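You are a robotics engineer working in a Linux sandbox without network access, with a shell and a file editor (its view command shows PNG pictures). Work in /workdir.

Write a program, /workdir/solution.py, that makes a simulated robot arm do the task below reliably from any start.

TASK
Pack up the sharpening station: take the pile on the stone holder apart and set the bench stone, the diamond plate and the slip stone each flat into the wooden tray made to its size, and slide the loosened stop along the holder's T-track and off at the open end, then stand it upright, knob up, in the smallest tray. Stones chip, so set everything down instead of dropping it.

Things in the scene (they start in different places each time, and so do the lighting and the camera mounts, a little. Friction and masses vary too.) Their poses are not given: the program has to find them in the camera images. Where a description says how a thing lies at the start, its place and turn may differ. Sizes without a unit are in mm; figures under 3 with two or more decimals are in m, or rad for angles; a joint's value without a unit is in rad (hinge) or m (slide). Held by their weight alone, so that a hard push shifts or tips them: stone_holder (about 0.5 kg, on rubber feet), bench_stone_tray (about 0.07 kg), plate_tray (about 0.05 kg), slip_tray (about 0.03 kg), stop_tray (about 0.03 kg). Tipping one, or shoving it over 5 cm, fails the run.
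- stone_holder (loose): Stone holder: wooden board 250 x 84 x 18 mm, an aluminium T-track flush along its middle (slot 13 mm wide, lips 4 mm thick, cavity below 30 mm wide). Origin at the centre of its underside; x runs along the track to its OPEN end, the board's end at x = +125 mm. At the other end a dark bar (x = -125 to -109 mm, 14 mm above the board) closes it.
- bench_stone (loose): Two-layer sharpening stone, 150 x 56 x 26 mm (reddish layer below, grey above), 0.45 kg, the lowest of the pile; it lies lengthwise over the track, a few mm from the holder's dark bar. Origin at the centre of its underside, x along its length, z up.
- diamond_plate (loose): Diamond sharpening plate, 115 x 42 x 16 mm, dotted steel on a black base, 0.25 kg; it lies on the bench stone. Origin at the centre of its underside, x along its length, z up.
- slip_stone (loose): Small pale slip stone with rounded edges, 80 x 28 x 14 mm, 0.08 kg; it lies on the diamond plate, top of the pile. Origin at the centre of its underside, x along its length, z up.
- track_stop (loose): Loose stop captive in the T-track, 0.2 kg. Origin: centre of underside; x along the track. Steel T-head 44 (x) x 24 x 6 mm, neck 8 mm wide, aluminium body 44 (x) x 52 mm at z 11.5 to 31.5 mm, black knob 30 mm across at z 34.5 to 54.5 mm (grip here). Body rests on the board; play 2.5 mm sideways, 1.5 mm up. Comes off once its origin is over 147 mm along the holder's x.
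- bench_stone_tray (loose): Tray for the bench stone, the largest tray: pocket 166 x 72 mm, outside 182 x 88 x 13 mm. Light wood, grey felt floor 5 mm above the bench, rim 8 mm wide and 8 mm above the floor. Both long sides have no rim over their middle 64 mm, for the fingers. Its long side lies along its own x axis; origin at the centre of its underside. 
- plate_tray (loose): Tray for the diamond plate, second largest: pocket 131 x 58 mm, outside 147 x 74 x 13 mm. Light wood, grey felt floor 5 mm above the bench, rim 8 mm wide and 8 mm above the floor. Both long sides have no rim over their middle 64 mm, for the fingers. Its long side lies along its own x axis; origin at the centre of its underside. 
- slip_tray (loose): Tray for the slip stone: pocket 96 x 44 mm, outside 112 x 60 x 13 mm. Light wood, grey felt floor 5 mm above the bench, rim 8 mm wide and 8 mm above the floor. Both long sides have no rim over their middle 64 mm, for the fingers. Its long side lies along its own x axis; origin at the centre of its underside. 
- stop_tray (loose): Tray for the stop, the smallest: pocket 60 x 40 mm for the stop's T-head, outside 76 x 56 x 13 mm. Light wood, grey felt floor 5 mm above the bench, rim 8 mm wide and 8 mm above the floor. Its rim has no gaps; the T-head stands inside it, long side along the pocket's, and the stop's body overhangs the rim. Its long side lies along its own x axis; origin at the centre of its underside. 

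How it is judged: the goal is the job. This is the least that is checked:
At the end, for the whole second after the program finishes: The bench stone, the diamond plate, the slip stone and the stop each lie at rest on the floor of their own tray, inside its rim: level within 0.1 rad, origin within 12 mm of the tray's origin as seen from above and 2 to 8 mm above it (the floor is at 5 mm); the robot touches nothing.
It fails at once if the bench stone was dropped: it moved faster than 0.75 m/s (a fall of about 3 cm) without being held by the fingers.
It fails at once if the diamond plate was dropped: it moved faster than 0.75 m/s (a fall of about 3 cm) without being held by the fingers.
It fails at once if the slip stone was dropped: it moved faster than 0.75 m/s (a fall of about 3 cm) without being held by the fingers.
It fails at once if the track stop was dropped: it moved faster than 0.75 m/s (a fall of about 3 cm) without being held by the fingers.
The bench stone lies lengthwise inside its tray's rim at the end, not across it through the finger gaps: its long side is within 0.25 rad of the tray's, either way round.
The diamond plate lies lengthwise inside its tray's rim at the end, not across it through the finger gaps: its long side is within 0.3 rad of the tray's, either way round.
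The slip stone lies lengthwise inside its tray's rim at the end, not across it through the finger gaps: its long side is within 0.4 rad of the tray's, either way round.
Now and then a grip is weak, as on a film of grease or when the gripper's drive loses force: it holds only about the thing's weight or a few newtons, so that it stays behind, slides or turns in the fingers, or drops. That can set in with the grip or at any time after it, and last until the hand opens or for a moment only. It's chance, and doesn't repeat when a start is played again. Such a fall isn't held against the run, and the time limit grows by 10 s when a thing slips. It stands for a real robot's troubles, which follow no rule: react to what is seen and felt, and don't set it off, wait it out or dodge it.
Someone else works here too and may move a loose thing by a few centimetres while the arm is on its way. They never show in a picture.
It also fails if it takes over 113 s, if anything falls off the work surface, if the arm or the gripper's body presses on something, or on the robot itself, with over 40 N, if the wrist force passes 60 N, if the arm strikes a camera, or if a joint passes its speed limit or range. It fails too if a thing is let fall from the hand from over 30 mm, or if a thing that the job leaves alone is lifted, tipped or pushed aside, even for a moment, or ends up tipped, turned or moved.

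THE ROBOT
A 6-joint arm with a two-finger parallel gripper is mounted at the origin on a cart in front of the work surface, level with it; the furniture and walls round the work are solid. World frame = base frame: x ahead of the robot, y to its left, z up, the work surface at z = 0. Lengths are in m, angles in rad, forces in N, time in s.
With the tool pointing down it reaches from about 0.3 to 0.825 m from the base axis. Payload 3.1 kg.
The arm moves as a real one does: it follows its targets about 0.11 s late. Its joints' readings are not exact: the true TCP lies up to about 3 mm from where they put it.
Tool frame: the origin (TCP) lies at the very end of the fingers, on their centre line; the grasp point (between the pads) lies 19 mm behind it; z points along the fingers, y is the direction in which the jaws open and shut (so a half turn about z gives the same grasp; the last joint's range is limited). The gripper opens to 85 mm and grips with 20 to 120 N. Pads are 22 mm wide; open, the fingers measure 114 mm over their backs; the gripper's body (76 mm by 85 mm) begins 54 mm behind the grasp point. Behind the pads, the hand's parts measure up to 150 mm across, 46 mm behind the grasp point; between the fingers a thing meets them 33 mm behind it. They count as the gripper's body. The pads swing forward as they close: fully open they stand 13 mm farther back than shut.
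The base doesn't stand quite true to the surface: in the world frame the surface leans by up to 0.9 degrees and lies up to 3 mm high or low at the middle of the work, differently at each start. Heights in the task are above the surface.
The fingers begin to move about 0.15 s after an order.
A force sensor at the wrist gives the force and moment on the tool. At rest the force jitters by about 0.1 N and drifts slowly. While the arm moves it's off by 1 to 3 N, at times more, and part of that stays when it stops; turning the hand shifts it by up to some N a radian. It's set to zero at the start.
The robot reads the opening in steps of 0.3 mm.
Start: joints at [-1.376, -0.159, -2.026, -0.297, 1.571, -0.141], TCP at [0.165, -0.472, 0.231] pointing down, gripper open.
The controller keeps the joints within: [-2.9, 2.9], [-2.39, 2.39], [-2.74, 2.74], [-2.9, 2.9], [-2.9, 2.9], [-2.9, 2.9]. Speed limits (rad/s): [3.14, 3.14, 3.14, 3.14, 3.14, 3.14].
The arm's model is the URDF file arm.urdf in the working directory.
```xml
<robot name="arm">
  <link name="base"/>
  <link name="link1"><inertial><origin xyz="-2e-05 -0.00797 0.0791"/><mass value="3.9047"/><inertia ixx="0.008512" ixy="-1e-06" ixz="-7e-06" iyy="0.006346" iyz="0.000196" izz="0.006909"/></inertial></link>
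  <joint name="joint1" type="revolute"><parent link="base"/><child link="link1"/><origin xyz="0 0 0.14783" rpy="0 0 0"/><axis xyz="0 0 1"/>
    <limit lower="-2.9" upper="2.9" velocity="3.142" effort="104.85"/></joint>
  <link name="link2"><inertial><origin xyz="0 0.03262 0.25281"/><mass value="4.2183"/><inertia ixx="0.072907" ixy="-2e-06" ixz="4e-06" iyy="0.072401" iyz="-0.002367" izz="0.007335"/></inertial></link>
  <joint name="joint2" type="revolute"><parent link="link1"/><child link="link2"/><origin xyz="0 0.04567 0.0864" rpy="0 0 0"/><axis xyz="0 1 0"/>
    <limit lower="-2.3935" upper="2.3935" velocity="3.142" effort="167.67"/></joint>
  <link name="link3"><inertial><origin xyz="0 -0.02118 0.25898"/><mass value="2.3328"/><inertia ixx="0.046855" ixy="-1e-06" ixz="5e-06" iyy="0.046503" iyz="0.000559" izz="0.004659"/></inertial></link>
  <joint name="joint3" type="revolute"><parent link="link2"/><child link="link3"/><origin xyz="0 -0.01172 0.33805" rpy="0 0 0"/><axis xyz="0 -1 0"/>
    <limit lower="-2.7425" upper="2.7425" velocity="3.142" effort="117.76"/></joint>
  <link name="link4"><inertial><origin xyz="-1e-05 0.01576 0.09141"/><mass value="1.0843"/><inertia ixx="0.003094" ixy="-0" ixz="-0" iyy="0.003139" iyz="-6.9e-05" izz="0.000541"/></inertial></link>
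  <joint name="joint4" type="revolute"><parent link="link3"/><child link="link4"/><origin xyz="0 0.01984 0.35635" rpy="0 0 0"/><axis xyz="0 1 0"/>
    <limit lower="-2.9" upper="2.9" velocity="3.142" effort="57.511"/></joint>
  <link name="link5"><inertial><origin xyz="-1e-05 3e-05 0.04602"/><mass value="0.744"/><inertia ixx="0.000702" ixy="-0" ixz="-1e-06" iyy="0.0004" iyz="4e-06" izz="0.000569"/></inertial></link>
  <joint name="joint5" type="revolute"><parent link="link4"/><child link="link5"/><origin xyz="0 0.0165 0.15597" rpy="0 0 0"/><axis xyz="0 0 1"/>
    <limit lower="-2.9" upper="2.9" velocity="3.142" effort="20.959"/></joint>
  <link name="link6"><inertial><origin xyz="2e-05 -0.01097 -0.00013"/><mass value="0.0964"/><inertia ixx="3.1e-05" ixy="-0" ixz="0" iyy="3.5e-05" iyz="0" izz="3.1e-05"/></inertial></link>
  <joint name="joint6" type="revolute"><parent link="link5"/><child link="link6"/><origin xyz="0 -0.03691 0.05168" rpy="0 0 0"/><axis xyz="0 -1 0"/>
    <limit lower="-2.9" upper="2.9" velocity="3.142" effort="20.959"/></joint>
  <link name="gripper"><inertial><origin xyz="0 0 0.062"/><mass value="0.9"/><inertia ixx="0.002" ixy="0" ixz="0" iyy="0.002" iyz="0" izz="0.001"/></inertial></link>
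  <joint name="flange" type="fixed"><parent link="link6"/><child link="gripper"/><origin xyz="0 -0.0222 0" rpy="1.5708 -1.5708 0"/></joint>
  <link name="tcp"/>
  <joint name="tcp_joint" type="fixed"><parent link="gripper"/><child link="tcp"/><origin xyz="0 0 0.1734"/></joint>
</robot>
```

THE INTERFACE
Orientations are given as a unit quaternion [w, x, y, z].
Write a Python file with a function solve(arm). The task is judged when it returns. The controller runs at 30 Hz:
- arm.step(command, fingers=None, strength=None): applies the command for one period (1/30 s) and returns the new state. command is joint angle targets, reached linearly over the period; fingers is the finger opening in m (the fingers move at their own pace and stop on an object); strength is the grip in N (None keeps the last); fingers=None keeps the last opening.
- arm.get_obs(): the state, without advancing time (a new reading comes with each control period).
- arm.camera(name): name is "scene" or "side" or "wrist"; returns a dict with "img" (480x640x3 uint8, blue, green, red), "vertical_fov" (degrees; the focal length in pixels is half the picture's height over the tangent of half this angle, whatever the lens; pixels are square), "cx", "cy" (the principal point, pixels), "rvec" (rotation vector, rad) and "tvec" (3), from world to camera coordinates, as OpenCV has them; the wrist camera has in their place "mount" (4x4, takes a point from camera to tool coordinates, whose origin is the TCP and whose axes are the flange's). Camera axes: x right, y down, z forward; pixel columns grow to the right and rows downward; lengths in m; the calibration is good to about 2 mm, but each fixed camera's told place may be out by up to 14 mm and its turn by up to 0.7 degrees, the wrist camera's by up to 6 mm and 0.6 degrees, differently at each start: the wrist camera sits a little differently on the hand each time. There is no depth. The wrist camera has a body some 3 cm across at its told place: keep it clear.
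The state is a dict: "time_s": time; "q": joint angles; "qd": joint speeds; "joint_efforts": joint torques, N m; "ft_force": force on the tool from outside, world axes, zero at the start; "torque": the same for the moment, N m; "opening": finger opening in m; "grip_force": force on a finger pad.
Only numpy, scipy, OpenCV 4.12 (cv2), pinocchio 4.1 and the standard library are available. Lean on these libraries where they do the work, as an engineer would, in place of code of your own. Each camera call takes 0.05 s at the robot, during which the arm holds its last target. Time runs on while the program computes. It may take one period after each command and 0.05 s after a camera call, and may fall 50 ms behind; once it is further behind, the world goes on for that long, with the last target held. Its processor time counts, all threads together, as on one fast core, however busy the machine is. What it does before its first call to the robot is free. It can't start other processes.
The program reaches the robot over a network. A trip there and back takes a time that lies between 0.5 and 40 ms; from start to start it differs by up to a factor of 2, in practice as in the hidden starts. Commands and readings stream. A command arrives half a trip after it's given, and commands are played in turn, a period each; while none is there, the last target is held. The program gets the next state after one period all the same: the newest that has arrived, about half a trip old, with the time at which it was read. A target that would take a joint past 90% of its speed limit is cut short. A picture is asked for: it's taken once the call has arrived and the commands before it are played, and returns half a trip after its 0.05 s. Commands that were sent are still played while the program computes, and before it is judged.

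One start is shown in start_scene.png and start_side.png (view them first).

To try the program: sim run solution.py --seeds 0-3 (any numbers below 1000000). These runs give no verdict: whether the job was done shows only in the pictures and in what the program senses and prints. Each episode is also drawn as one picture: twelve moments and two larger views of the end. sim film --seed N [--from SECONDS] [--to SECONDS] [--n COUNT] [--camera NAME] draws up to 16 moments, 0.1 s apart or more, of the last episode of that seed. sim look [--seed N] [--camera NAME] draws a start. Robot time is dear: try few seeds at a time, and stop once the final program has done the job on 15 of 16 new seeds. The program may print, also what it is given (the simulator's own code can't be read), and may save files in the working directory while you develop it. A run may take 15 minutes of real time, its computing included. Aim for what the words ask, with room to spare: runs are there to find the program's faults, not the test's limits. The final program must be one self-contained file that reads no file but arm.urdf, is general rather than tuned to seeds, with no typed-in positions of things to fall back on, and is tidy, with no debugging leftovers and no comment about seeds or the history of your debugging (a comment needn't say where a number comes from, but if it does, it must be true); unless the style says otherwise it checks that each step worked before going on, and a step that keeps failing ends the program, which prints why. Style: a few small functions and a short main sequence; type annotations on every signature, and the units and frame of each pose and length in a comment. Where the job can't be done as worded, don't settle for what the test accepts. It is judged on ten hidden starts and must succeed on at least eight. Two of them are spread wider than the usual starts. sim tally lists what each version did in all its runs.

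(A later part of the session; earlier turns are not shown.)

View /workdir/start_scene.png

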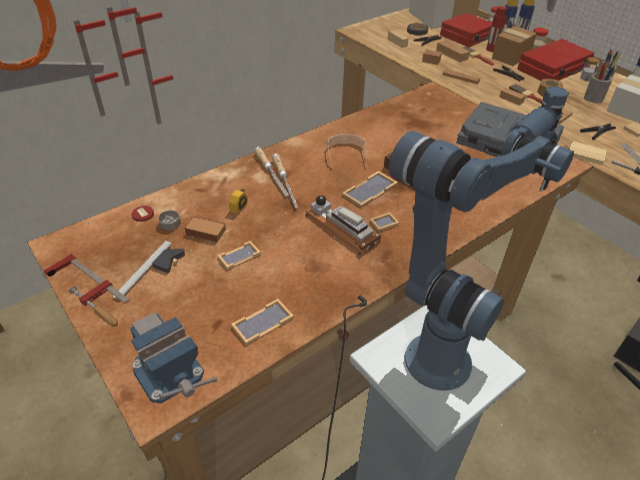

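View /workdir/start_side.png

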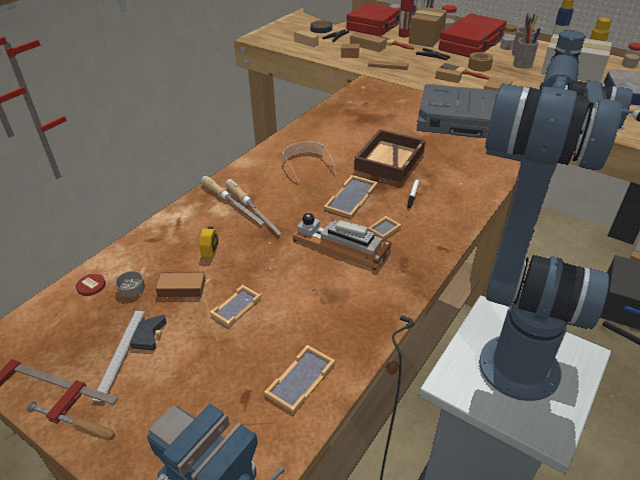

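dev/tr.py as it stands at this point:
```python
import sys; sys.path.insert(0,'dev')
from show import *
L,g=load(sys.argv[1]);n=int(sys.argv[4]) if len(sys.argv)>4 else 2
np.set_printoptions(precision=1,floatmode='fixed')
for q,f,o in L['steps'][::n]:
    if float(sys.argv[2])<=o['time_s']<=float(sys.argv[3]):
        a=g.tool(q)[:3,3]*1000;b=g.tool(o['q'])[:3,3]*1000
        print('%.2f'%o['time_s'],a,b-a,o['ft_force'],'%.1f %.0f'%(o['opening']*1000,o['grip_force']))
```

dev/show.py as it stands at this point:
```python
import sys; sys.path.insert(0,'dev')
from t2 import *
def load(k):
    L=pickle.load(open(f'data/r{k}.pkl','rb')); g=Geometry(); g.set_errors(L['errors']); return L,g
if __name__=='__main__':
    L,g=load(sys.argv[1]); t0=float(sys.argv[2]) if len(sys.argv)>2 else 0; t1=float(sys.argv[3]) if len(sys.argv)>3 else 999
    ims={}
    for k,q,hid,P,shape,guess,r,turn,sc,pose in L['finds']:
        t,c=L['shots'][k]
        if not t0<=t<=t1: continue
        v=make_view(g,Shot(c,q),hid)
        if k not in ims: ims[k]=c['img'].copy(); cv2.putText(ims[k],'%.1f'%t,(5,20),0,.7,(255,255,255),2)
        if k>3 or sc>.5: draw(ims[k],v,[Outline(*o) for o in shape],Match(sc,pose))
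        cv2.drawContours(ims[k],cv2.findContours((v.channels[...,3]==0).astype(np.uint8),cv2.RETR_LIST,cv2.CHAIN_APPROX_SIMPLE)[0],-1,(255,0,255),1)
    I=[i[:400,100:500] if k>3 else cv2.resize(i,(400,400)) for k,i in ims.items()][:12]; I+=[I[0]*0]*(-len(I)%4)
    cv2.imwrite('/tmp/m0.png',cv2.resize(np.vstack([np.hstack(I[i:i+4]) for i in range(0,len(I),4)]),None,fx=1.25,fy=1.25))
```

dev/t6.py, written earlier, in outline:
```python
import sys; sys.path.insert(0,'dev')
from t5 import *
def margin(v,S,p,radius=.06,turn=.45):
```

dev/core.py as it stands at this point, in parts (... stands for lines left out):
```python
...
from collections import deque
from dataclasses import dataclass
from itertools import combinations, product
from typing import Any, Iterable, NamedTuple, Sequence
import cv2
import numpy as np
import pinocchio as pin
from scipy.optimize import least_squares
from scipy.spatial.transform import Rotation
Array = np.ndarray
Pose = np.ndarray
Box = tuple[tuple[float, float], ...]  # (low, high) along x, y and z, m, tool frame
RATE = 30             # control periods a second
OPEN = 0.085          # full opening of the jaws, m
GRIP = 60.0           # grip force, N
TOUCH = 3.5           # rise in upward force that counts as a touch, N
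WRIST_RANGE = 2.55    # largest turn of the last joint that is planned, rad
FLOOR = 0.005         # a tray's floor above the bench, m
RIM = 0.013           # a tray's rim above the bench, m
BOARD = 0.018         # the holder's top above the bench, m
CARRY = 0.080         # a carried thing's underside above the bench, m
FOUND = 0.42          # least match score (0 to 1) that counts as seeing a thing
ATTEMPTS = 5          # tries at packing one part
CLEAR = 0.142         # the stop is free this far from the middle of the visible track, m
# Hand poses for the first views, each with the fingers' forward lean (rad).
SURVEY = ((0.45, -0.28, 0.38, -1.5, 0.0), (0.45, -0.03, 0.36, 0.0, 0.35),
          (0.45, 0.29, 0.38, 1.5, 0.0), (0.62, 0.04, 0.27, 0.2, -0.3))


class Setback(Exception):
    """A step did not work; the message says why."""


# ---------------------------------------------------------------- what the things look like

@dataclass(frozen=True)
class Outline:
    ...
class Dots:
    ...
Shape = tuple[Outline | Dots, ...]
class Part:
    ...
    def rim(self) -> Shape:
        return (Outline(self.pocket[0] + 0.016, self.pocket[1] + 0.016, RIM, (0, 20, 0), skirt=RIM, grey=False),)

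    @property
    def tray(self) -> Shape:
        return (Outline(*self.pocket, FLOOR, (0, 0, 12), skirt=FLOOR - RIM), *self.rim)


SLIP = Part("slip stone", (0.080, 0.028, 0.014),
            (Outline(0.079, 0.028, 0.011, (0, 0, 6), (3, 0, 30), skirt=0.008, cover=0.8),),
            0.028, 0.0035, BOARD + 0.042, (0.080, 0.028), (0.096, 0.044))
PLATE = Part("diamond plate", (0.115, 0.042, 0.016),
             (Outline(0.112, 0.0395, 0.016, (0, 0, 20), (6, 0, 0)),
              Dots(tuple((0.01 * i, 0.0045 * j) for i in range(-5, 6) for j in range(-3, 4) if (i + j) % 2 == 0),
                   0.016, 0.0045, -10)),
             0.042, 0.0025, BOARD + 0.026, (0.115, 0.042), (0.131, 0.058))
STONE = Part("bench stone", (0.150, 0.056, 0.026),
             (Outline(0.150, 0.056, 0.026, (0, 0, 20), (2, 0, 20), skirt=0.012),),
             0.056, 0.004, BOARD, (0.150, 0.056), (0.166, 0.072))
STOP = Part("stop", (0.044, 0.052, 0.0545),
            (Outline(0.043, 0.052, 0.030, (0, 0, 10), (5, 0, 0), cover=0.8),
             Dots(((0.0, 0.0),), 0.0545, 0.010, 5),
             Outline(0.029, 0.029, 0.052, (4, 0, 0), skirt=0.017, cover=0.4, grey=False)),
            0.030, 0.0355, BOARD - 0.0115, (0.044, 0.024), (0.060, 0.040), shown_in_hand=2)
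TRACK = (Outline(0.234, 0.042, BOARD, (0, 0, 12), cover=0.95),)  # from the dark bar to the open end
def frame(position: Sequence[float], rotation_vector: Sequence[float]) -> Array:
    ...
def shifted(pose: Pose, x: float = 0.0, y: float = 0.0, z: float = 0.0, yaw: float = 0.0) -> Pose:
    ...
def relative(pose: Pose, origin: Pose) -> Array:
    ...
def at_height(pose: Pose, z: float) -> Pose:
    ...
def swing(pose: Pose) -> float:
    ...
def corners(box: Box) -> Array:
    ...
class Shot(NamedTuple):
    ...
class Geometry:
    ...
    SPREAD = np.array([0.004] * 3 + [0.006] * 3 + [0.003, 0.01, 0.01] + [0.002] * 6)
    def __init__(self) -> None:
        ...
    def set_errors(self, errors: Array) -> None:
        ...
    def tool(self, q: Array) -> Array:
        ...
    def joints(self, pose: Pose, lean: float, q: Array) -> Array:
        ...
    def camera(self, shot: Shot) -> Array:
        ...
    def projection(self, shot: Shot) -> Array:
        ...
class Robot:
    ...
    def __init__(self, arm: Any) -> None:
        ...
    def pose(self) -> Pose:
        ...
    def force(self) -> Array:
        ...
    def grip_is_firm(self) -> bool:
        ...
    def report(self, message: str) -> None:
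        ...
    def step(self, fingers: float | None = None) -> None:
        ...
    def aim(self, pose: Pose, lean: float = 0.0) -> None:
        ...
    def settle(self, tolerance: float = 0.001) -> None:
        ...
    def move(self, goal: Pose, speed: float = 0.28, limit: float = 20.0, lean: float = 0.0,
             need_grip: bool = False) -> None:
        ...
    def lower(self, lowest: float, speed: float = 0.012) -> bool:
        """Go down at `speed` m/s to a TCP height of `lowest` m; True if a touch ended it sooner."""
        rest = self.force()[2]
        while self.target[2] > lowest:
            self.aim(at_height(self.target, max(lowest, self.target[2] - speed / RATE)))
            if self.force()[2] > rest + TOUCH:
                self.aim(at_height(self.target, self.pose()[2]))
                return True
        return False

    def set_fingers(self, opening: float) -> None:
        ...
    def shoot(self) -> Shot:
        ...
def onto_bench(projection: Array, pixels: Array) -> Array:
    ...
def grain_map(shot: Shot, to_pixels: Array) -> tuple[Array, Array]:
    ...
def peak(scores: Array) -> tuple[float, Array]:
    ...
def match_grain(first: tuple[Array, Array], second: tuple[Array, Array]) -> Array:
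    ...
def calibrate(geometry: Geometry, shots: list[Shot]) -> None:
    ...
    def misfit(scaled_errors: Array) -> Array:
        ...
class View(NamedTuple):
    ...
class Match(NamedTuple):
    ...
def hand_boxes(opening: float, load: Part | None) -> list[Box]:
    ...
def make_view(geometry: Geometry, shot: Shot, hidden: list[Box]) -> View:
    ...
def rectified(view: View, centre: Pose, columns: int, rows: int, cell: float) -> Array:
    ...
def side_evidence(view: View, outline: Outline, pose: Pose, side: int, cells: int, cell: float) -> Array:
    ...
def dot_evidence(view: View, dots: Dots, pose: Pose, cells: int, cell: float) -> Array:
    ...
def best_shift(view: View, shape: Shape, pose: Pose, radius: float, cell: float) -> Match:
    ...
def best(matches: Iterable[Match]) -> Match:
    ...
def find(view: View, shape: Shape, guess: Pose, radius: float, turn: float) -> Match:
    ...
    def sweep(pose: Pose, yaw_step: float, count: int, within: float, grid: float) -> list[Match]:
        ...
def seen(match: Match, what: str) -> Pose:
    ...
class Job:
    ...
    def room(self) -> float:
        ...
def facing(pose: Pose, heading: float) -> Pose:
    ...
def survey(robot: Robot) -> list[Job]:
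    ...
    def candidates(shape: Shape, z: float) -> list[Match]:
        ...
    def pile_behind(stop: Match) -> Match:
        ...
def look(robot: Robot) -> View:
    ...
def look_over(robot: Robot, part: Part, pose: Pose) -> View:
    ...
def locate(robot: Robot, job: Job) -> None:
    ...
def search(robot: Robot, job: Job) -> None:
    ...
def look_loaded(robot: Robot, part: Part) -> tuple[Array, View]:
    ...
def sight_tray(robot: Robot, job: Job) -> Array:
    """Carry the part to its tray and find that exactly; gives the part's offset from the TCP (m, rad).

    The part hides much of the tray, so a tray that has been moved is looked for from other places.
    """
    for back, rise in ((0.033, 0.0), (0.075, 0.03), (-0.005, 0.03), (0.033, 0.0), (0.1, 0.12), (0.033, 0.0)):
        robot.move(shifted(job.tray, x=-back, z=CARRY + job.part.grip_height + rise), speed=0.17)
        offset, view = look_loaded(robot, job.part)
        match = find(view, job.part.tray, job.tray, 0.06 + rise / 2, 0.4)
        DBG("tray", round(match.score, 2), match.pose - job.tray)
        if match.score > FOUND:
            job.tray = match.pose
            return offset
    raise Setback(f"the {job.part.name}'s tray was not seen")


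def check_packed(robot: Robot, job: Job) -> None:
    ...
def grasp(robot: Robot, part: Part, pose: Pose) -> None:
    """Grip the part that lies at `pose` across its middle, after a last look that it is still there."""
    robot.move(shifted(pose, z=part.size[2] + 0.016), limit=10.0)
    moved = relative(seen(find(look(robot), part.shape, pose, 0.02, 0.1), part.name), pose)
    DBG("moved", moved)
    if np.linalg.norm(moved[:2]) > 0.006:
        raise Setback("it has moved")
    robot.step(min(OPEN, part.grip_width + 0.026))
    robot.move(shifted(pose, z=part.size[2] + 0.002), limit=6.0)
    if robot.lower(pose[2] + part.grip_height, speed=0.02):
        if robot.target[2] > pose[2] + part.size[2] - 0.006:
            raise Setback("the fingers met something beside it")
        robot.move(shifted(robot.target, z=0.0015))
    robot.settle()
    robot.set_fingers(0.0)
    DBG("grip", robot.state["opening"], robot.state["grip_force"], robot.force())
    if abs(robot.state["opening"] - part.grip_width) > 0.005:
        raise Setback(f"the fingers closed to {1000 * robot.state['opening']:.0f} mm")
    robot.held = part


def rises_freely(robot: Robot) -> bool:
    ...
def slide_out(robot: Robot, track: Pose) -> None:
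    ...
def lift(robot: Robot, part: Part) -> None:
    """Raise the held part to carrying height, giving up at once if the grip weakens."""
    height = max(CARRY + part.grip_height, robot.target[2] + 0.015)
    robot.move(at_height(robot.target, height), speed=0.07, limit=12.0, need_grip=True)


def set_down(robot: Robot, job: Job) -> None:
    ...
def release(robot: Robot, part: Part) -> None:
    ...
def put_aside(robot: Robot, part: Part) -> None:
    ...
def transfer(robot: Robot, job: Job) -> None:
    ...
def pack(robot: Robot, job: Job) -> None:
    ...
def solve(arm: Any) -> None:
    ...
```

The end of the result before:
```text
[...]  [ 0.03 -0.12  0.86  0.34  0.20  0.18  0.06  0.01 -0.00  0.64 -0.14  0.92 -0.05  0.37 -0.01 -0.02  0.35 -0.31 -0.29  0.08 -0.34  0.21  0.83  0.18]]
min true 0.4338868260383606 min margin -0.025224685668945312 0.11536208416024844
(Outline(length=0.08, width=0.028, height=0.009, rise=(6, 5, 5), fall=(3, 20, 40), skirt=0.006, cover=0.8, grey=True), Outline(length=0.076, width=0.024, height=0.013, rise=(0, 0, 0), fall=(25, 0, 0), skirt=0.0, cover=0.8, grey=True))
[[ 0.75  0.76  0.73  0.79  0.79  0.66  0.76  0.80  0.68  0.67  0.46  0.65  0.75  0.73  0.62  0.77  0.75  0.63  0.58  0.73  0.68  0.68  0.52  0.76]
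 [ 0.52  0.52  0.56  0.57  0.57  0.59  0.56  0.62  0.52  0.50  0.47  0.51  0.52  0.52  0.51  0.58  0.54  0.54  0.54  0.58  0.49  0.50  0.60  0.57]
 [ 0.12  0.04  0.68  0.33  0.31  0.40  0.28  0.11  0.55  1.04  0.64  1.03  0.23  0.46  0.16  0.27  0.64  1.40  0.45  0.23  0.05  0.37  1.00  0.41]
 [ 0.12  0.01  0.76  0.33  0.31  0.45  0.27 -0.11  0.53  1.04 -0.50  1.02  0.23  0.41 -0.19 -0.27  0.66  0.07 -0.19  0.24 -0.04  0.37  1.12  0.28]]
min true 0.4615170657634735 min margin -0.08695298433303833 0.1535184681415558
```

```bash
cd /workdir; python3 - <<'E'
s=open('dev/core.py').read()
def rep(a,b):
    global s
    assert a in s,a
    s=s.replace(a,b)
rep("Outline(0.079, 0.028, 0.011, (0, 0, 6), (3, 0, 30), skirt=0.008","Outline(0.0795, 0.028, 0.010, (3, 5, 5), (3, 20, 40), skirt=0.007")
rep("(0, 0, 20), (2, 0, 20), skirt=0.012","(0, 10, 20), (4, 10, 20), skirt=0.012")
rep("RIM, (0, 20, 0), skirt=RIM, grey=False),)","RIM, (0, 20, 0), (2, 0, 0),\n                        skirt=RIM, grey=False),)")
rep('''    robot.move(shifted(pose, z=part.size[2] + 0.016), limit=10.0)
    moved = relative(seen(find(look(robot), part.shape, pose, 0.02, 0.1), part.name), pose)
    DBG("moved", moved)
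    if np.linalg.norm(moved[:2]) > 0.006:
''','''    robot.move(shifted(pose, z=part.size[2] + 0.016), speed=0.08, limit=10.0)
    view = look(robot)
    here, nearby = find(view, part.shape, pose, 0.002, 0.02), find(view, part.shape, pose, 0.05, 0.3)
    DBG("moved", round(here.score, 2), round(nearby.score, 2), relative(nearby.pose, pose))
    if nearby.score > here.score + 0.1:
''')
open('dev/core.py','w').write(s)
E
cat > dev/go.sh <<'E'
cd /workdir; cat dev/core.py $2 dev/wrap.py > dev/run.py; sim run dev/run.py --seeds $1 > /tmp/out.txt
grep -v "seen .* 0.[6789][0-9]* \[\|moved 0.[6789].*\[.0.00[01]\|tray 0.[678].*\[.0.00[012]\|early -\?0.000\|early .*e-0\|in hand 0.[5678].*\[.0.00[01].*0.0\(035\|025\|04 \|355\)\|weigh -\?0.[012]\| grip 0.0\|packed \[.0.00[012]\|drawn" /tmp/out.txt
E
bash dev/go.sh 13-18
```

```text
seed 13: ran (69.88 s, 7.51 s of it while the program computed)
  peaks (forces smoothed over 0.04 s; joint_speed as a share of its limit): {'wrist_N': 11.22, 'joint_speed': 0.73}; upsets: ['bench_stone_tray was moved 32 mm at 15.7 s']
  printed:
    cal 297 0.1 [-1.6 -1.5  2.4 -6.3 -5.9  1.7 -0.1  4.   7.8 -0.1  0.7 -0.3  0.4 -1.2  0.2]
       16.3 moved 0.55 0.55 [-0.0009  0.      0.      0.    ]
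     25.4 s  the slip stone is in its tray, 7 mm clear of the rim
       29.1 moved 0.66 0.66 [0.0001 0.     0.     0.    ]
     38.5 s  the diamond plate is in its tray, 6 mm clear of the rim
       47.5 tray 0.64 [-0.0167 -0.0256  0.      0.0068]
     52.0 s  the bench stone is in its tray, 7 mm clear of the rim
       54.3 seen stop 0.57 [ 0.591  -0.0769  0.0065 -0.3095]
       55.7 moved 0.5 0.5 [-0.0004  0.0001  0.     -0.0087]
       60.0 in hand 0.47 [-0.0002 -0.0002 -0.0355  0.    ] 59.56322193145752
       64.0 in hand 0.42 [ 0.     -0.     -0.0355  0.0174] 59.62705671787262
     68.5 s  the stop is in its tray, 7 mm clear of the rim
    log 9
seed 14: ran (89.8 s, 8.71 s of it while the program computed)
  peaks (forces smoothed over 0.04 s; joint_speed as a share of its limit): {'wrist_N': 13.35, 'joint_speed': 0.73}
  printed:
    cal 303 0.11 [-1.7 -3.1  0.2 -2.9  3.7  3.3 -0.1 -5.7 -7.8 -0.   0.3 -0.2  0.6 -0.9  0.1]
     24.8 s  the slip stone is in its tray, 7 mm clear of the rim
       28.4 moved 0.57 0.57 [ 0.0007  0.0001  0.     -0.0033]
     30.6 s  diamond plate: the grip has weakened
       36.8 moved 0.57 0.57 [ 0.0007  0.0003  0.     -0.0067]
     45.9 s  the diamond plate is in its tray, 6 mm clear of the rim
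     51.8 s  bench stone: the hand met something on its way
     61.0 s  bench stone: the hand met something on its way
     70.1 s  bench stone: the hand met something on its way
     78.8 s  bench stone: the hand met something on its way
     87.5 s  bench stone: the hand met something on its way
     88.5 s  giving up: the bench stone was not packed in 5 attempts
    log 12
seed 15: ran (69.21 s, 7.54 s of it while the program computed)
  peaks (forces smoothed over 0.04 s; joint_speed as a share of its limit): {'wrist_N': 10.27, 'joint_speed': 0.73}
  printed:
    cal 300 0.11 [ 5.3  1.4  3.1  8.4  3.9  4.1 -2.  11.5 -4.4  0.  -0.  -0.   0.6 -0.1  0.2]
     24.9 s  the slip stone is in its tray, 8 mm clear of the rim
       28.2 moved 0.68 0.68 [0.0003 0.     0.     0.0033]
     37.6 s  the diamond plate is in its tray, 7 mm clear of the rim
       50.9 packed [ 0.      0.0013  0.005  -0.02  ]
     51.0 s  the bench stone is in its tray, 5 mm clear of the rim
       53.3 seen stop 0.59 [ 0.5651 -0.1083  0.0065 -0.2754]
       54.7 moved 0.54 0.54 [ 0.     -0.      0.      0.0174]
       62.9 tray 0.72 [-0.      0.0008  0.     -0.0063]
     67.8 s  the stop is in its tray, 7 mm clear of the rim
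    log 10
seed 16: ran (77.43 s, 7.95 s of it while the program computed)
  peaks (forces smoothed over 0.04 s; joint_speed as a share of its limit): {'wrist_N': 15.73, 'joint_speed': 0.72}; upsets: ['bench_stone_tray was moved 20 mm at 15.8 s']
  printed:
    cal 359 0.13 [ 1.2 -3.6  1.8  2.  -2.5 -0.3  2.5 -6.1  1.4  0.   0.4 -0.4  0.6 -0.5  0.1]
     18.2 s  slip stone: the grip has weakened
     33.8 s  the slip stone is in its tray, 5 mm clear of the rim
     46.5 s  the diamond plate is in its tray, 7 mm clear of the rim
       55.0 tray 0.69 [ 0.0177 -0.003   0.     -0.0045]
     59.7 s  the bench stone is in its tray, 5 mm clear of the rim
       61.6 seen stop 0.58 [0.606  0.0793 0.0065 0.262 ]
       63.0 moved 0.5 0.5 [-0.0006 -0.0001  0.     -0.0523]
       67.2 in hand 0.54 [ 0.      0.0005 -0.0355 -0.0262] 59.58615303039551
       68.1 weigh -0.5328411651886618
     76.0 s  the stop is in its tray, 8 mm clear of the rim
    log 11
seed 17: ran (67.88 s, 6.97 s of it while the program computed)
  peaks (forces smoothed over 0.04 s; joint_speed as a share of its limit): {'wrist_N': 13.53, 'joint_speed': 0.73}
  printed:
    cal 396 0.09 [ 1.9  2.7  4.7 -0.4 -4.1 -2.9  0.3 12.1 -2.9  0.   2.1 -0.7  0.3 -1.  -0.1]
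       19.8 tray 0.66 [-0.      0.0006  0.     -0.0039]
       22.2 early 0.003383699894785151
     23.9 s  the slip stone is in its tray, 7 mm clear of the rim
       27.4 moved 0.62 0.62 [0.0003 0.0001 0.     0.    ]
     36.7 s  the diamond plate is in its tray, 6 mm clear of the rim
       40.4 moved 0.77 0.77 [-0.     -0.0002  0.      0.0025]
     50.7 s  the bench stone is in its tray, 5 mm clear of the rim
       52.7 seen stop 0.59 [ 0.5794 -0.0062  0.0065 -0.0031]
       54.1 moved 0.58 0.58 [-0.0001 -0.0002  0.     -0.0262]
       66.4 packed [-0.     -0.0005  0.005   0.0087]
     66.5 s  the stop is in its tray, 7 mm clear of the rim
    log 13
seed 18: ran (76.84 s, 7.58 s of it while the program computed)
  peaks (forces smoothed over 0.04 s; joint_speed as a share of its limit): {'wrist_N': 12.47, 'joint_speed': 0.74}; upsets: ['bench_stone_tray was moved 35 mm at 18.4 s']
  printed:
    cal 322 0.12 [ -0.9  -4.4   2.1  -1.    0.8  -1.5   2.6   2.7 -14.5  -0.   -0.1   0.3   0.5  -0.   -0.2]
     24.4 s  the slip stone is in its tray, 6 mm clear of the rim
       27.4 moved 0.59 0.59 [0.0008 0.     0.     0.    ]
     29.5 s  diamond plate: the grip has weakened
       35.8 moved 0.59 0.59 [ 0.0008 -0.0001  0.      0.    ]
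     45.6 s  the diamond plate is in its tray, 6 mm clear of the rim
       54.5 tray 0.65 [0.028  0.0158 0.     0.0339]
     59.2 s  the bench stone is in its tray, 3 mm clear of the rim
       61.1 seen stop 0.51 [ 0.6369  0.0321  0.0065 -0.3952]
       62.5 moved 0.52 0.52 [-0.0002 -0.0003  0.     -0.0087]
       66.6 in hand 0.45 [ 0.0002  0.0001 -0.0355 -0.0087] 60.51699757575989
       70.7 in hand 0.46 [-0.0001 -0.0003 -0.0355  0.0174] 60.48232913017273
     75.4 s  the stop is in its tray, 7 mm clear of the rim
    log 14
6 run
```

```bash
cd /workdir; python3 dev/tr.py 12 50.2 53.5 2; echo; python3 dev/tr.py 12 30 32 2; echo; python3 dev/tr.py 13 16 22.6 4; python3 dev/show.py 12 46 60
```

View /tmp/m0.png

```text
50.26 [539.9 -76.0  31.3] [0.1 0.0 2.8] [ 0.9  0.4 -0.0] 82.1 0
50.33 [539.9 -76.0  30.0] [0.1 0.0 2.8] [ 0.6 -0.1 -0.2] 82.1 0
50.39 [539.9 -76.0  28.7] [0.1 0.1 2.8] [ 0.5  0.5 -0.2] 82.1 0
50.46 [539.9 -76.0  27.3] [0.1 0.1 2.8] [ 0.7 -0.1  0.1] 82.1 0
50.52 [539.9 -76.0  26.0] [0.0 0.1 2.7] [0.6 0.4 0.1] 82.1 0
50.59 [539.9 -76.0  24.7] [0.0 0.1 2.7] [ 0.5  0.3 -0.2] 82.1 0
50.66 [539.9 -76.0  23.3] [0.0 0.1 2.7] [ 0.5  0.1 -0.0] 82.1 0
50.73 [539.9 -76.0  22.0] [0.0 0.1 2.7] [ 0.2  0.2 -0.3] 82.1 0
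50.79 [539.9 -76.0  22.0] [0.0 0.1 1.4] [0.7 0.4 0.2] 82.1 0
50.86 [539.9 -76.0  22.0] [-0.1  0.1  0.3] [ 0.4  0.2 -0.5] 82.1 0
50.92 [539.9 -76.0  22.0] [-0.1  0.1  0.1] [ 0.5  0.1 -0.3] 82.1 0
50.99 [539.9 -76.0  22.0] [-0.0  0.1  0.0] [ 0.3  0.3 -0.2] 82.1 0
51.06 [539.9 -76.0  22.0] [0.0 0.1 0.0] [ 0.4  0.1 -0.2] 82.1 0
51.12 [539.9 -76.0  22.0] [0.0 0.1 0.0] [ 0.6  0.1 -0.5] 80.7 0
51.19 [539.9 -76.0  22.0] [0.0 0.1 0.0] [ 0.4  0.2 -0.5] 71.8 0
51.26 [539.9 -76.0  22.0] [0.0 0.1 0.1] [ 0.5  0.2 -0.3] 62.6 0
51.33 [539.9 -76.0  22.0] [ 0.5 -0.1  0.7] [ 2.1 -0.5 -4.6] 54.7 66
51.39 [539.9 -76.0  22.0] [ 0.4 -0.1  0.5] [-1.2  0.2  5.9] 54.7 67
51.46 [539.9 -76.0  22.0] [ 0.4 -0.1  0.4] [0.2 0.0 2.4] 54.7 67
51.52 [539.9 -76.0  22.8] [ 0.4 -0.1 -0.3] [-0.0 -0.1  2.6] 54.7 67
51.59 [539.9 -76.0  25.2] [ 0.4 -0.1 -2.8] [-0.0 -0.1  2.5] 54.7 67
51.66 [539.9 -76.0  29.7] [ 0.4 -0.1 -7.3] [ 2.3 -0.3  1.9] 54.7 67
51.73 [539.9 -76.0  36.2] [ -1.3   0.2 -13.6] [ 0.7  0.1 -4.1] 54.7 66
51.79 [539.9 -76.0  44.2] [ -3.0   0.5 -19.2] [ 0.1  0.5 -7.2] 54.7 66
51.86 [536.8 -75.6  27.9] [ 0.1 -0.1  3.6] [-2.1  0.7 -4.8] 54.7 66
51.92 [536.8 -75.6  26.3] [ 2.3 -0.4  7.4] [ 1.1  0.4 -3.0] 54.7 66
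51.99 [536.8 -75.6  24.6] [-0.3  0.4  4.7] [-1.0  0.2 -6.9] 54.7 66
52.06 [536.8 -75.6  22.9] [-0.1  0.4  4.7] [ 0.9  0.3 -5.0] 54.7 66
52.12 [536.8 -75.6  21.3] [0.4 0.2 5.0] [ 0.7  0.4 -5.3] 54.7 66
52.19 [536.8 -75.6  19.6] [0.2 0.3 4.5] [ 0.3  0.3 -5.4] 54.7 66
52.26 [536.8 -75.6  17.9] [0.4 0.3 4.5] [-1.2  0.3  2.4] 54.7 67
52.33 [536.8 -75.6  22.5] [ 1.8  0.0 -0.0] [-4.2  0.8 11.9] 54.7 68
52.39 [536.8 -75.6  22.5] [ 2.4 -0.1 -0.0] [-2.3  0.9 12.2] 54.7 68
52.46 [536.8 -75.6  22.5] [ 2.3 -0.0  0.0] [ 3.1 -0.2  5.5] 54.7 67
52.52 [536.8 -75.6  22.5] [ 1.7  0.0 -0.3] [ 0.1 -0.8  1.2] 56.1 3
52.59 [536.8 -75.6  22.5] [ 0.3  0.4 -1.7] [-0.3  0.1 -1.0] 65.3 0
52.66 [536.8 -75.6  22.5] [ 0.4  0.4 -1.4] [0.2 0.5 0.3] 73.5 0
52.73 [536.8 -75.6  22.5] [ 0.1  0.4 -1.4] [ 0.1  0.1 -0.1] 73.9 0
52.79 [536.8 -75.6  22.5] [ 0.2  0.4 -1.0] [ 0.3  0.2 -0.1] 73.9 0
52.86 [536.8 -75.6  22.9] [ 0.2  0.4 -1.0] [ 0.3 -0.2 -0.2] 73.9 0
52.92 [536.8 -75.6  25.2] [ 0.2  0.4 -3.1] [ 0.3 -0.2  0.1] 73.9 0
52.99 [536.8 -75.6  30.7] [-0.1  0.5 -7.8] [ 0.6  0.3 -0.5] 79.7 0
53.06 [536.8 -75.6  39.4] [ -0.4   0.5 -13.9] [ 0.1  0.1 -0.3] 84.8 0
53.12 [536.8 -75.6  50.9] [ -1.2   0.6 -20.4] [ 0.4 -0.4 -0.3] 85.2 0
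53.19 [536.8 -75.6  64.2] [ -2.4   0.7 -26.3] [ 1.0  0.2 -0.6] 85.2 0
53.26 [536.8 -75.6  78.2] [ -3.8   0.9 -30.7] [-0.1 -0.0 -0.3] 85.2 0
53.33 [536.8 -75.6  91.6] [ -3.7   0.8 -31.2] [-0.2  0.3 -1.1] 85.2 0
53.39 [536.8 -75.6 103.1] [ -3.2   0.6 -28.8] [ 0.6 -0.1 -0.2] 85.2 0
53.46 [536.8 -75.6 111.8] [ -2.9   0.5 -24.4] [-0.3  0.2  0.3] 85.2 0

30.06 [539.3 -74.8  46.5] [0.1 0.1 0.1] [ 0.6  0.2 -0.0] 68.1 0
30.12 [539.3 -74.8  46.5] [0.1 0.1 0.1] [ 0.4  0.1 -0.0] 62.2 0
30.19 [539.3 -74.8  46.5] [0.1 0.1 0.1] [0.5 0.1 0.1] 52.3 0
30.26 [539.3 -74.8  46.5] [0.1 0.1 0.1] [ 0.4  0.1 -0.2] 42.4 0
30.32 [539.3 -74.8  46.5] [ 0.5 -0.1  0.5] [1.9 0.3 3.2] 40.0 63
30.39 [539.3 -74.8  46.5] [ 0.5 -0.1  0.6] [0.5 0.4 2.6] 40.0 63
30.46 [539.3 -74.8  47.2] [ 0.5 -0.1 -0.1] [0.4 0.6 2.7] 40.0 63
30.52 [539.3 -74.8  50.9] [ 0.5 -0.1 -3.9] [ 1.5  0.2 -0.9] 40.4 52
30.59 [539.5 -74.8  46.6] [-0.2  0.0 -0.0] [ 2.1 -0.6  0.2] 41.4 15
30.66 [539.4 -74.8  45.0] [-0.8  0.4  2.2] [1.4 0.2 0.3] 41.4 14
30.73 [539.4 -74.8  43.3] [-0.8  0.4  3.4] [0.8 0.2 1.4] 41.7 13
30.79 [539.4 -74.8  41.6] [-0.1  0.5  4.1] [0.5 0.3 0.8] 41.7 14
30.86 [539.4 -74.8  40.0] [0.6 0.7 4.6] [-0.1  0.6  1.3] 41.7 14
30.93 [539.4 -74.8  38.3] [0.8 0.7 4.7] [-2.3  1.3  9.6] 41.7 19
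30.99 [539.5 -74.8  43.0] [ 2.1  0.2 -0.0] [-0.7  0.8 12.2] 41.7 14
31.06 [539.5 -74.8  43.0] [ 2.7  0.1 -0.0] [ 1.1 -0.1 11.6] 41.7 13
31.12 [539.5 -74.8  43.0] [ 2.4  0.2 -0.0] [ 1.4 -0.4  8.8] 41.7 12
31.19 [539.5 -74.8  43.0] [ 1.9  0.4 -0.2] [ 0.9 -0.3  5.9] 43.1 3
31.26 [539.5 -74.8  43.0] [ 1.2  3.5 -1.5] [0.4 4.0 1.8] 52.7 1
31.32 [539.5 -74.8  43.0] [ 1.0  5.7 -1.9] [ 0.3  0.4 -0.5] 59.9 0
31.39 [539.5 -74.8  43.0] [ 0.8  6.9 -2.3] [ 0.1  0.6 -0.4] 59.9 0
31.46 [539.5 -74.8  43.0] [ 0.4  5.2 -2.1] [ 0.0 -0.2  0.2] 59.9 0
31.52 [539.4 -74.8  43.4] [ 0.4  3.8 -1.9] [ 0.7  0.4 -0.1] 59.9 0
31.59 [539.4 -74.8  46.1] [ 0.2  2.8 -4.1] [ 0.4  0.6 -0.0] 59.9 0
31.66 [539.5 -74.8  51.9] [-0.2  2.0 -8.9] [ 0.5  0.4 -0.4] 65.7 0
31.73 [539.5 -74.8  60.9] [ -1.0   1.4 -15.3] [ 0.8  0.5 -0.7] 74.9 0
31.79 [539.5 -74.8  72.2] [ -2.4   0.9 -21.8] [ 0.2  0.2 -1.3] 83.8 0
31.86 [539.5 -74.8  84.6] [ -4.0   0.4 -27.1] [-0.3  1.2 -2.1] 84.8 0
31.93 [539.5 -74.8  96.7] [ -4.1  -0.2 -28.6] [ 0.7  0.4 -0.6] 85.2 0
31.99 [539.5 -74.8 107.0] [ -3.7  -0.7 -26.6] [ 0.4  0.3 -0.8] 85.2 0

16.00 [456.2  -8.7  77.1] [ 1.1 -0.2 10.7] [-1.3 -0.8  0.6] 76.3 0
16.13 [456.2  -8.7  74.7] [ 0.8 -0.2  4.5] [-1.4 -0.9 -0.4] 57.5 0
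16.27 [456.2  -8.7  72.0] [ 0.6 -0.1  3.5] [-1.1 -0.9 -0.1] 54.0 0
16.40 [456.2  -8.7  69.3] [ 0.4 -0.0  3.2] [-1.0 -1.0  0.5] 54.0 0
16.53 [456.2  -8.7  66.7] [ 0.2 -0.0  3.1] [-1.3 -1.2  0.2] 54.0 0
16.67 [456.2  -8.7  64.0] [ 0.1 -0.0  3.0] [-1.3 -1.0  0.6] 54.0 0
16.80 [456.2  -8.7  63.5] [-0.0 -0.0  0.8] [-1.2 -1.1  0.3] 54.0 0
16.93 [456.2  -8.7  63.5] [ 0.0 -0.0  0.1] [-1.1 -1.0  0.3] 54.0 0
17.07 [456.2  -8.7  63.5] [ 0.1 -0.0  0.1] [-1.2 -1.1  0.3] 54.0 0
17.20 [456.2  -8.7  63.5] [ 0.0 -0.0  0.1] [-1.2 -0.9  0.3] 44.5 0
17.33 [456.2  -8.7  63.5] [ 0.4 -0.0  0.5] [-1.3 -1.3  0.3] 26.3 61
17.47 [456.2  -8.7  63.6] [ 0.4 -0.1  0.3] [-1.4 -1.1  2.1] 26.3 62
17.60 [456.2  -8.7  71.8] [ 0.4 -0.1 -7.9] [-1.5 -1.0  2.3] 26.3 62
17.73 [456.2  -8.7  82.6] [ -3.6   0.6 -16.0] [-1.2 -0.7 -1.1] 26.3 61
17.87 [456.3  -8.8  83.5] [-3.2  0.9 -7.0] [-1.5 -1.0  0.2] 26.3 61
18.00 [457.2 -11.5  83.5] [-2.8  3.3 -2.9] [-1.1 -1.2 -0.7] 26.3 61
18.13 [460.3 -20.3  83.5] [-4.0 10.4 -1.0] [-0.6 -0.8 -0.5] 26.3 61
18.27 [466.1 -36.7  83.5] [-5.7 18.6  1.6] [-0.8 -1.0 -0.8] 26.3 61
18.40 [474.5 -60.6  83.5] [-8.4 27.0  1.9] [-1.9 -0.4 -0.3] 26.3 61
18.53 [485.1 -90.7  83.5] [-10.8  34.1   1.9] [-1.3 -0.9 -0.7] 26.3 61
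18.67 [ 497.1 -124.7   83.5] [-12.2  38.9   2.0] [-1.9 -2.5  0.7] 26.3 61
18.80 [ 509.4 -159.8   83.5] [-12.6  40.6   2.1] [-2.0 -3.1 -0.8] 26.3 61
18.93 [ 521.2 -193.1   83.5] [-11.9  39.1   2.1] [-1.2 -3.2 -0.4] 27.7 7
19.07 [ 531.3 -221.9   83.5] [-10.4  34.6   2.1] [-0.7 -3.1 -2.0] 25.7 63
19.20 [ 539.1 -244.0   83.5] [-8.0 27.6  2.1] [ 0.7 -2.9 -0.3] 25.7 63
19.33 [ 544.2 -258.4   83.5] [-5.2 19.1  2.0] [-0.3 -2.9  0.2] 25.7 63
19.47 [ 546.7 -265.5   83.5] [-2.9  9.8  2.0] [-0.2 -3.5 -0.8] 25.7 63
19.60 [ 547.2 -267.2   83.5] [-1.7  1.7  2.0] [ 0.5 -3.5 -0.6] 25.7 63
19.73 [ 547.3 -267.2   83.5] [-1.4 -2.0  1.5] [ 0.4 -3.2 -0.7] 25.7 63
20.08 [ 547.1 -266.7   82.6] [ 0.2 -0.1  1.0] [-0.2 -3.2 -0.9] 25.7 63
20.22 [ 546.3 -262.6   75.2] [ 1.9 -2.1  7.5] [ 0.5 -3.1 -0.4] 25.7 63
20.35 [ 544.4 -254.3   60.2] [ 5.2 -8.3 18.5] [ 1.2 -3.6  0.6] 25.7 63
20.48 [ 542.3 -244.6   42.5] [  4.1 -10.2  20.1] [ 0.3 -3.4 -0.3] 25.7 63
20.62 [ 540.7 -237.2   29.1] [ 3.5 -8.1 16.2] [ 0.2 -3.2 -0.4] 25.7 63
20.75 [ 540.0 -234.3   23.8] [ 2.2 -3.4  7.6] [ 0.7 -3.0 -1.2] 25.7 63
20.88 [ 540.0 -234.1   23.5] [ 1.0 -0.3  1.5] [ 0.2 -3.0 -0.7] 25.7 63
21.02 [ 540.0 -234.1   23.5] [ 0.7 -0.0  0.7] [ 0.2 -3.0 -0.5] 25.7 63
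21.15 [ 540.0 -234.1   21.9] [0.6 0.1 1.9] [ 0.7 -3.4 -0.2] 25.7 63
21.28 [ 540.0 -234.1   20.3] [0.3 0.2 1.9] [ 0.5 -3.2 -0.5] 25.7 63
21.42 [ 540.0 -234.1   18.7] [0.2 0.2 1.8] [ 0.5 -3.2 -0.4] 25.7 63
21.55 [ 540.0 -234.1   17.1] [0.2 0.2 1.8] [ 0.6 -3.1 -0.6] 25.7 63
21.68 [ 540.0 -234.1   15.5] [0.0 0.1 1.7] [ 0.3 -3.2 -0.9] 25.7 63
21.82 [ 540.0 -234.1   13.9] [0.0 0.1 1.7] [ 0.2 -3.2 -0.7] 25.7 63
21.95 [ 540.0 -234.1   12.3] [0.0 0.1 1.7] [ 0.4 -3.2 -0.8] 25.7 63
22.08 [ 540.0 -234.1   10.7] [0.0 0.1 1.7] [ 0.3 -3.2 -0.6] 25.7 63
22.22 [ 540.0 -234.1    9.1] [ 0.7 -0.4  2.8] [-1.0 -2.1  5.8] 25.7 64
22.35 [ 540.0 -234.1   11.9] [ 1.1 -0.7 -0.0] [-1.0 -2.0  8.6] 25.7 64
22.48 [ 540.0 -234.1   11.9] [ 0.5 -0.4 -1.0] [ 0.2 -3.6  0.5] 30.4 0
```

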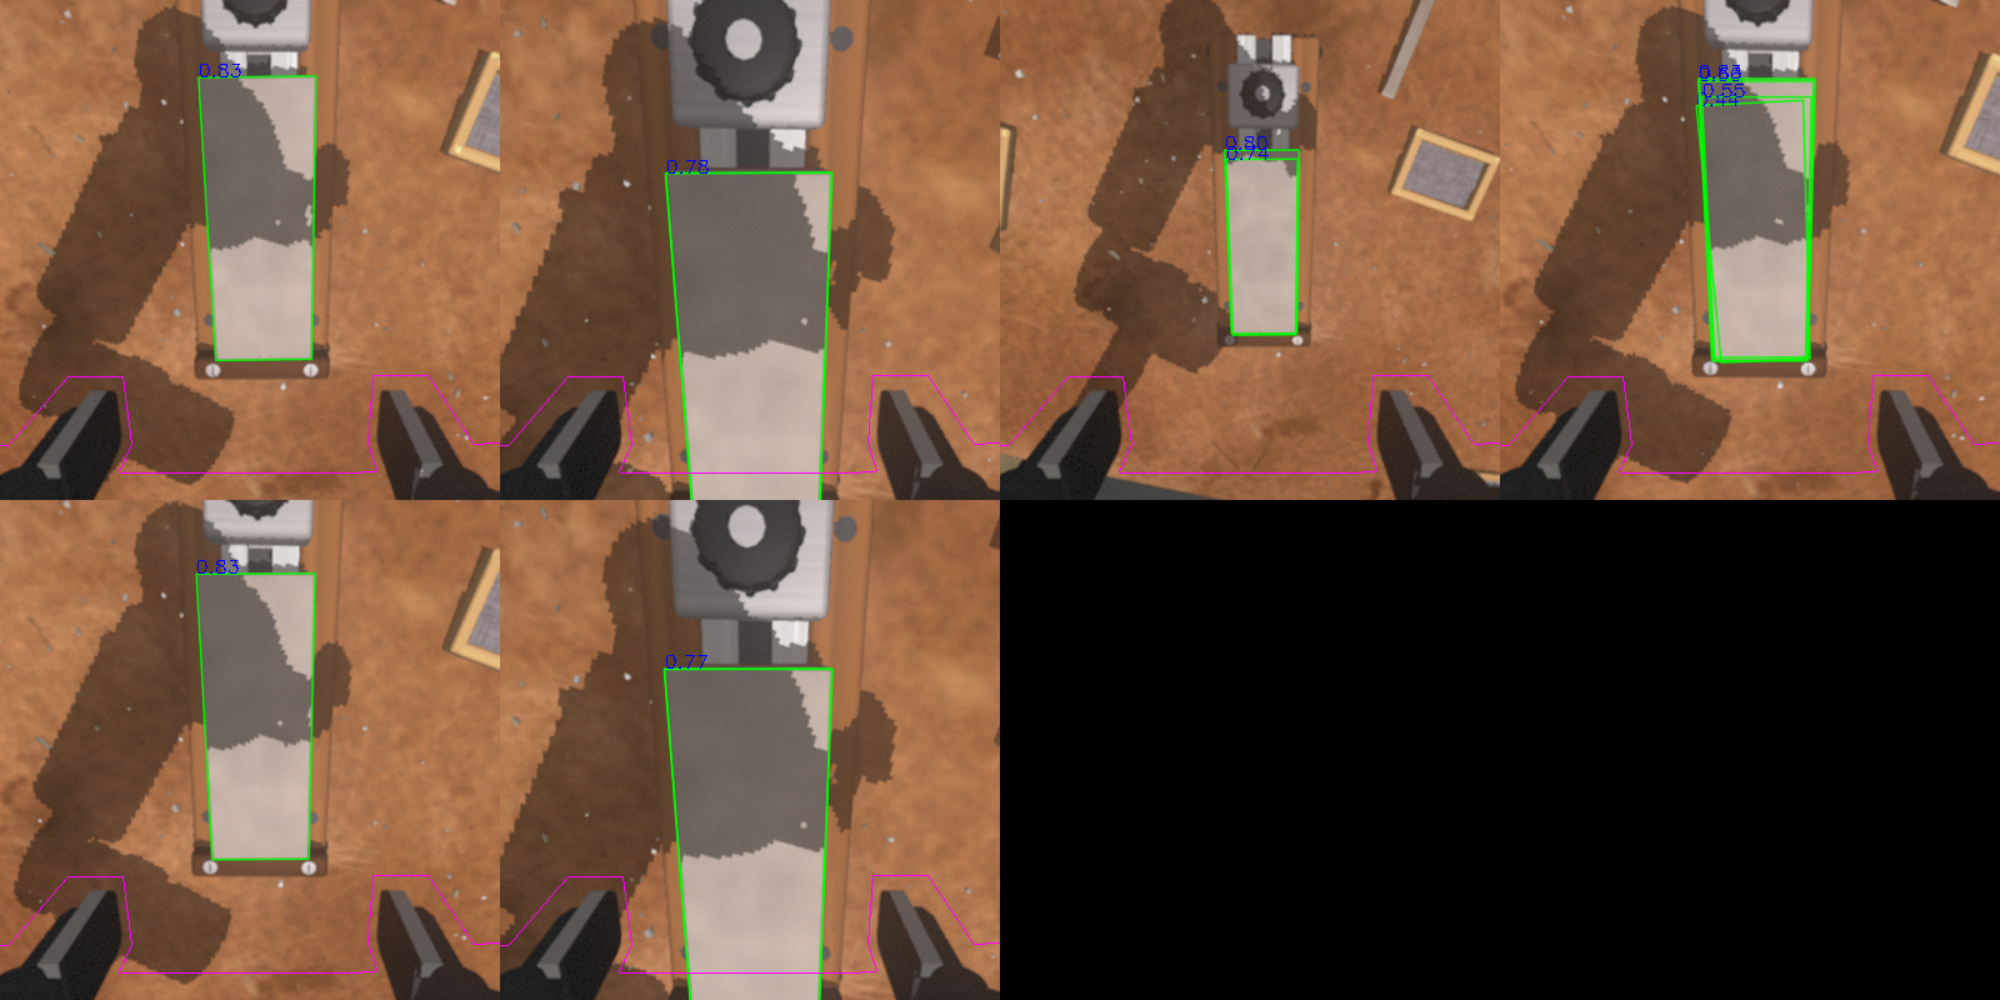

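```bash
cd /workdir; python3 - <<'E'
s=open('dev/core.py').read()
def rep(a,b):
    global s
    assert a in s,a
    s=s.replace(a,b)
rep("speed=0.07, limit=12.0, need_grip","speed=0.07, limit=25.0, need_grip")
rep("""                self.aim(at_height(self.target, self.pose()[2]))
""","""                self.aim(at_height(self.target, self.pose()[2] + 0.0005))  # ease the pressure
""")
a=s.index("    for back, rise in ((0.033");b=s.index("    raise Setback(f\"the {job.part.name}'s tray was not seen")
s=s[:a]+'''    misses = 0
    for _ in range(len(TRAY_VIEWS) + 2):
        back, rise = TRAY_VIEWS[misses % len(TRAY_VIEWS)]
        robot.move(shifted(job.tray, x=-back, z=CARRY + job.part.grip_height + rise), speed=0.17)
        offset, view = look_loaded(robot, job.part)
        match = find(view, job.part.tray, job.tray, 0.06 + rise / 2, 0.4)
        DBG("tray", round(match.score, 2), match.pose - job.tray)
        if match.score < FOUND:
            misses += 1
            continue
        moved, job.tray, misses = np.linalg.norm(match.pose[:2] - job.tray[:2]), match.pose, 0
        if moved < 0.012:
            return offset
'''+s[b:]
rep("""(0.62, 0.04, 0.27, 0.2, -0.3))
""","""(0.62, 0.04, 0.27, 0.2, -0.3))
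# Places to look at a tray from while carrying: m behind its middle, and m above carrying height.
TRAY_VIEWS = ((0.033, 0.0), (0.075, 0.03), (-0.005, 0.03), (0.1, 0.12))
""")
open('dev/core.py','w').write(s)
E
cat > dev/t7.py <<'E'
import sys; sys.path.insert(0,'dev')
from t6 import *
np.set_printoptions(precision=2,linewidth=250,floatmode='fixed')
C=[c for c in cases(range(6,15),STOP)]
H=[]
for r in range(6,15):
    L,g=load(r);done=set()
    for k,q,hid,P,shape,guess,rad,turn,sc,pose in L['finds']:
        if shape and shape[0][1]==.052 and rad==.012 and k not in done: done.add(k);H.append((make_view(g,Shot(L['shots'][k][1],q),hid),guess))
O=Outline
for b in [STOP.shape[0],O(.043,.052,.030,(3,0,10),(5,0,0),cover=.8),O(.042,.052,.031,(0,0,10),(10,0,0),cover=.8),O(.042,.052,.031,(4,0,15),(10,0,0),cover=.8),O(.043,.052,.030,(4,0,15),(10,0,0),cover=.8)]:
    S=(b,*STOP.shape[1:])
    R=np.array([margin(v,S,p) for r,t,v,p,im in C]); print(b);print(R.T[:3])
    print(np.array([[find(v,S[:2],shifted(p,z=-z),.012,.05).score for v,p in H] for z in (0,.005)]))
E
python3 dev/t7.py
```

```text
Outline(length=0.043, width=0.052, height=0.03, rise=(0, 0, 10), fall=(5, 0, 0), skirt=0.0, cover=0.8, grey=True)
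[[0.64 0.59 0.71 0.61 0.56 0.65 0.62 0.61 0.69 0.57 0.50 0.68 0.59 0.54 0.67 0.58 0.50 0.65 0.59 0.58 0.70 0.51 0.52 0.69]
 [0.51 0.48 0.53 0.47 0.45 0.47 0.47 0.48 0.51 0.44 0.42 0.50 0.50 0.46 0.50 0.45 0.43 0.51 0.49 0.48 0.56 0.42 0.44 0.51]
 [0.00 0.03 0.02 0.02 0.01 0.02 0.01 0.02 0.00 0.00 0.00 0.01 0.02 0.10 0.01 0.02 0.02 0.00 0.03 0.04 0.01 0.01 0.04 0.01]]
[[0.59 0.55 0.51 0.48 0.55 0.52 0.47 0.42 0.56 0.53 0.54 0.53 0.58 0.53 0.45 0.46]
 [0.51 0.49 0.48 0.45 0.53 0.47 0.41 0.35 0.50 0.47 0.48 0.47 0.53 0.47 0.37 0.37]]
Outline(length=0.043, width=0.052, height=0.03, rise=(3, 0, 10), fall=(5, 0, 0), skirt=0.0, cover=0.8, grey=True)
[[0.67 0.62 0.71 0.65 0.60 0.65 0.64 0.64 0.69 0.60 0.53 0.68 0.63 0.58 0.67 0.62 0.50 0.65 0.65 0.61 0.70 0.57 0.56 0.69]
 [0.54 0.51 0.54 0.52 0.48 0.49 0.51 0.51 0.54 0.49 0.45 0.52 0.51 0.48 0.51 0.49 0.46 0.52 0.51 0.52 0.57 0.46 0.46 0.54]
 [0.04 0.20 0.01 0.01 0.06 0.01 0.06 0.18 0.04 0.06 0.06 0.01 0.02 0.32 0.01 0.04 0.34 0.01 0.00 0.24 0.02 0.01 0.14 0.03]]
[[0.59 0.56 0.51 0.48 0.56 0.52 0.47 0.43 0.56 0.53 0.54 0.53 0.58 0.54 0.45 0.46]
 [0.51 0.49 0.48 0.45 0.53 0.47 0.41 0.36 0.50 0.47 0.48 0.47 0.53 0.48 0.38 0.38]]
Outline(length=0.042, width=0.052, height=0.031, rise=(0, 0, 10), fall=(10, 0, 0), skirt=0.0, cover=0.8, grey=True)
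[[0.69 0.62 0.72 0.64 0.58 0.67 0.66 0.64 0.71 0.60 0.53 0.69 0.63 0.55 0.68 0.63 0.51 0.66 0.64 0.60 0.71 0.54 0.54 0.70]
 [0.55 0.52 0.60 0.52 0.48 0.49 0.50 0.52 0.54 0.47 0.46 0.55 0.53 0.49 0.54 0.50 0.47 0.55 0.52 0.53 0.60 0.45 0.47 0.54]
 [0.18 0.05 0.04 0.14 0.52 0.14 0.09 0.03 0.11 0.07 0.14 0.03 0.46 0.19 0.03 0.27 0.10 0.02 0.39 0.09 0.10 0.37 0.30 0.04]]
[[0.61 0.60 0.56 0.52 0.61 0.57 0.52 0.46 0.61 0.57 0.60 0.57 0.61 0.57 0.49 0.49]
 [0.57 0.56 0.56 0.50 0.61 0.55 0.49 0.41 0.57 0.54 0.55 0.54 0.60 0.54 0.43 0.42]]
Outline(length=0.042, width=0.052, height=0.031, rise=(4, 0, 15), fall=(10, 0, 0), skirt=0.0, cover=0.8, grey=True)
[[0.72 0.65 0.72 0.69 0.63 0.69 0.69 0.66 0.71 0.64 0.56 0.70 0.67 0.59 0.69 0.67 0.54 0.67 0.70 0.63 0.71 0.62 0.59 0.70]
 [0.61 0.58 0.63 0.59 0.53 0.53 0.58 0.56 0.58 0.55 0.49 0.58 0.58 0.52 0.56 0.56 0.52 0.57 0.57 0.56 0.62 0.51 0.50 0.58]
 [0.17 0.17 0.04 0.28 0.20 0.15 0.11 0.14 0.15 0.23 0.14 0.02 0.22 0.11 0.02 0.40 0.11 0.08 0.28 0.18 0.10 0.44 0.21 0.09]]
[[0.63 0.61 0.57 0.54 0.62 0.59 0.53 0.48 0.62 0.59 0.60 0.59 0.63 0.59 0.51 0.51]
 [0.58 0.57 0.56 0.52 0.61 0.56 0.50 0.43 0.58 0.55 0.55 0.55 0.61 0.56 0.45 0.45]]
Outline(length=0.043, width=0.052, height=0.03, rise=(4, 0, 15), fall=(10, 0, 0), skirt=0.0, cover=0.8, grey=True)
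[[0.72 0.65 0.73 0.69 0.65 0.70 0.70 0.67 0.71 0.65 0.58 0.70 0.67 0.61 0.69 0.65 0.54 0.67 0.70 0.63 0.71 0.62 0.61 0.71]
 [0.59 0.58 0.61 0.57 0.53 0.53 0.55 0.58 0.58 0.53 0.50 0.59 0.57 0.56 0.57 0.59 0.53 0.59 0.57 0.56 0.63 0.51 0.50 0.58]
 [0.39 0.43 0.02 0.09 0.08 0.08 0.06 0.29 0.12 0.17 0.29 0.01 0.11 0.46 0.02 0.66 0.16 0.02 0.18 0.33 0.04 0.02 0.16 0.04]]
[[0.63 0.62 0.58 0.55 0.63 0.59 0.54 0.48 0.64 0.61 0.62 0.60 0.66 0.61 0.52 0.53]
 [0.58 0.57 0.57 0.53 0.62 0.56 0.49 0.42 0.58 0.55 0.57 0.55 0.61 0.56 0.45 0.45]]
```

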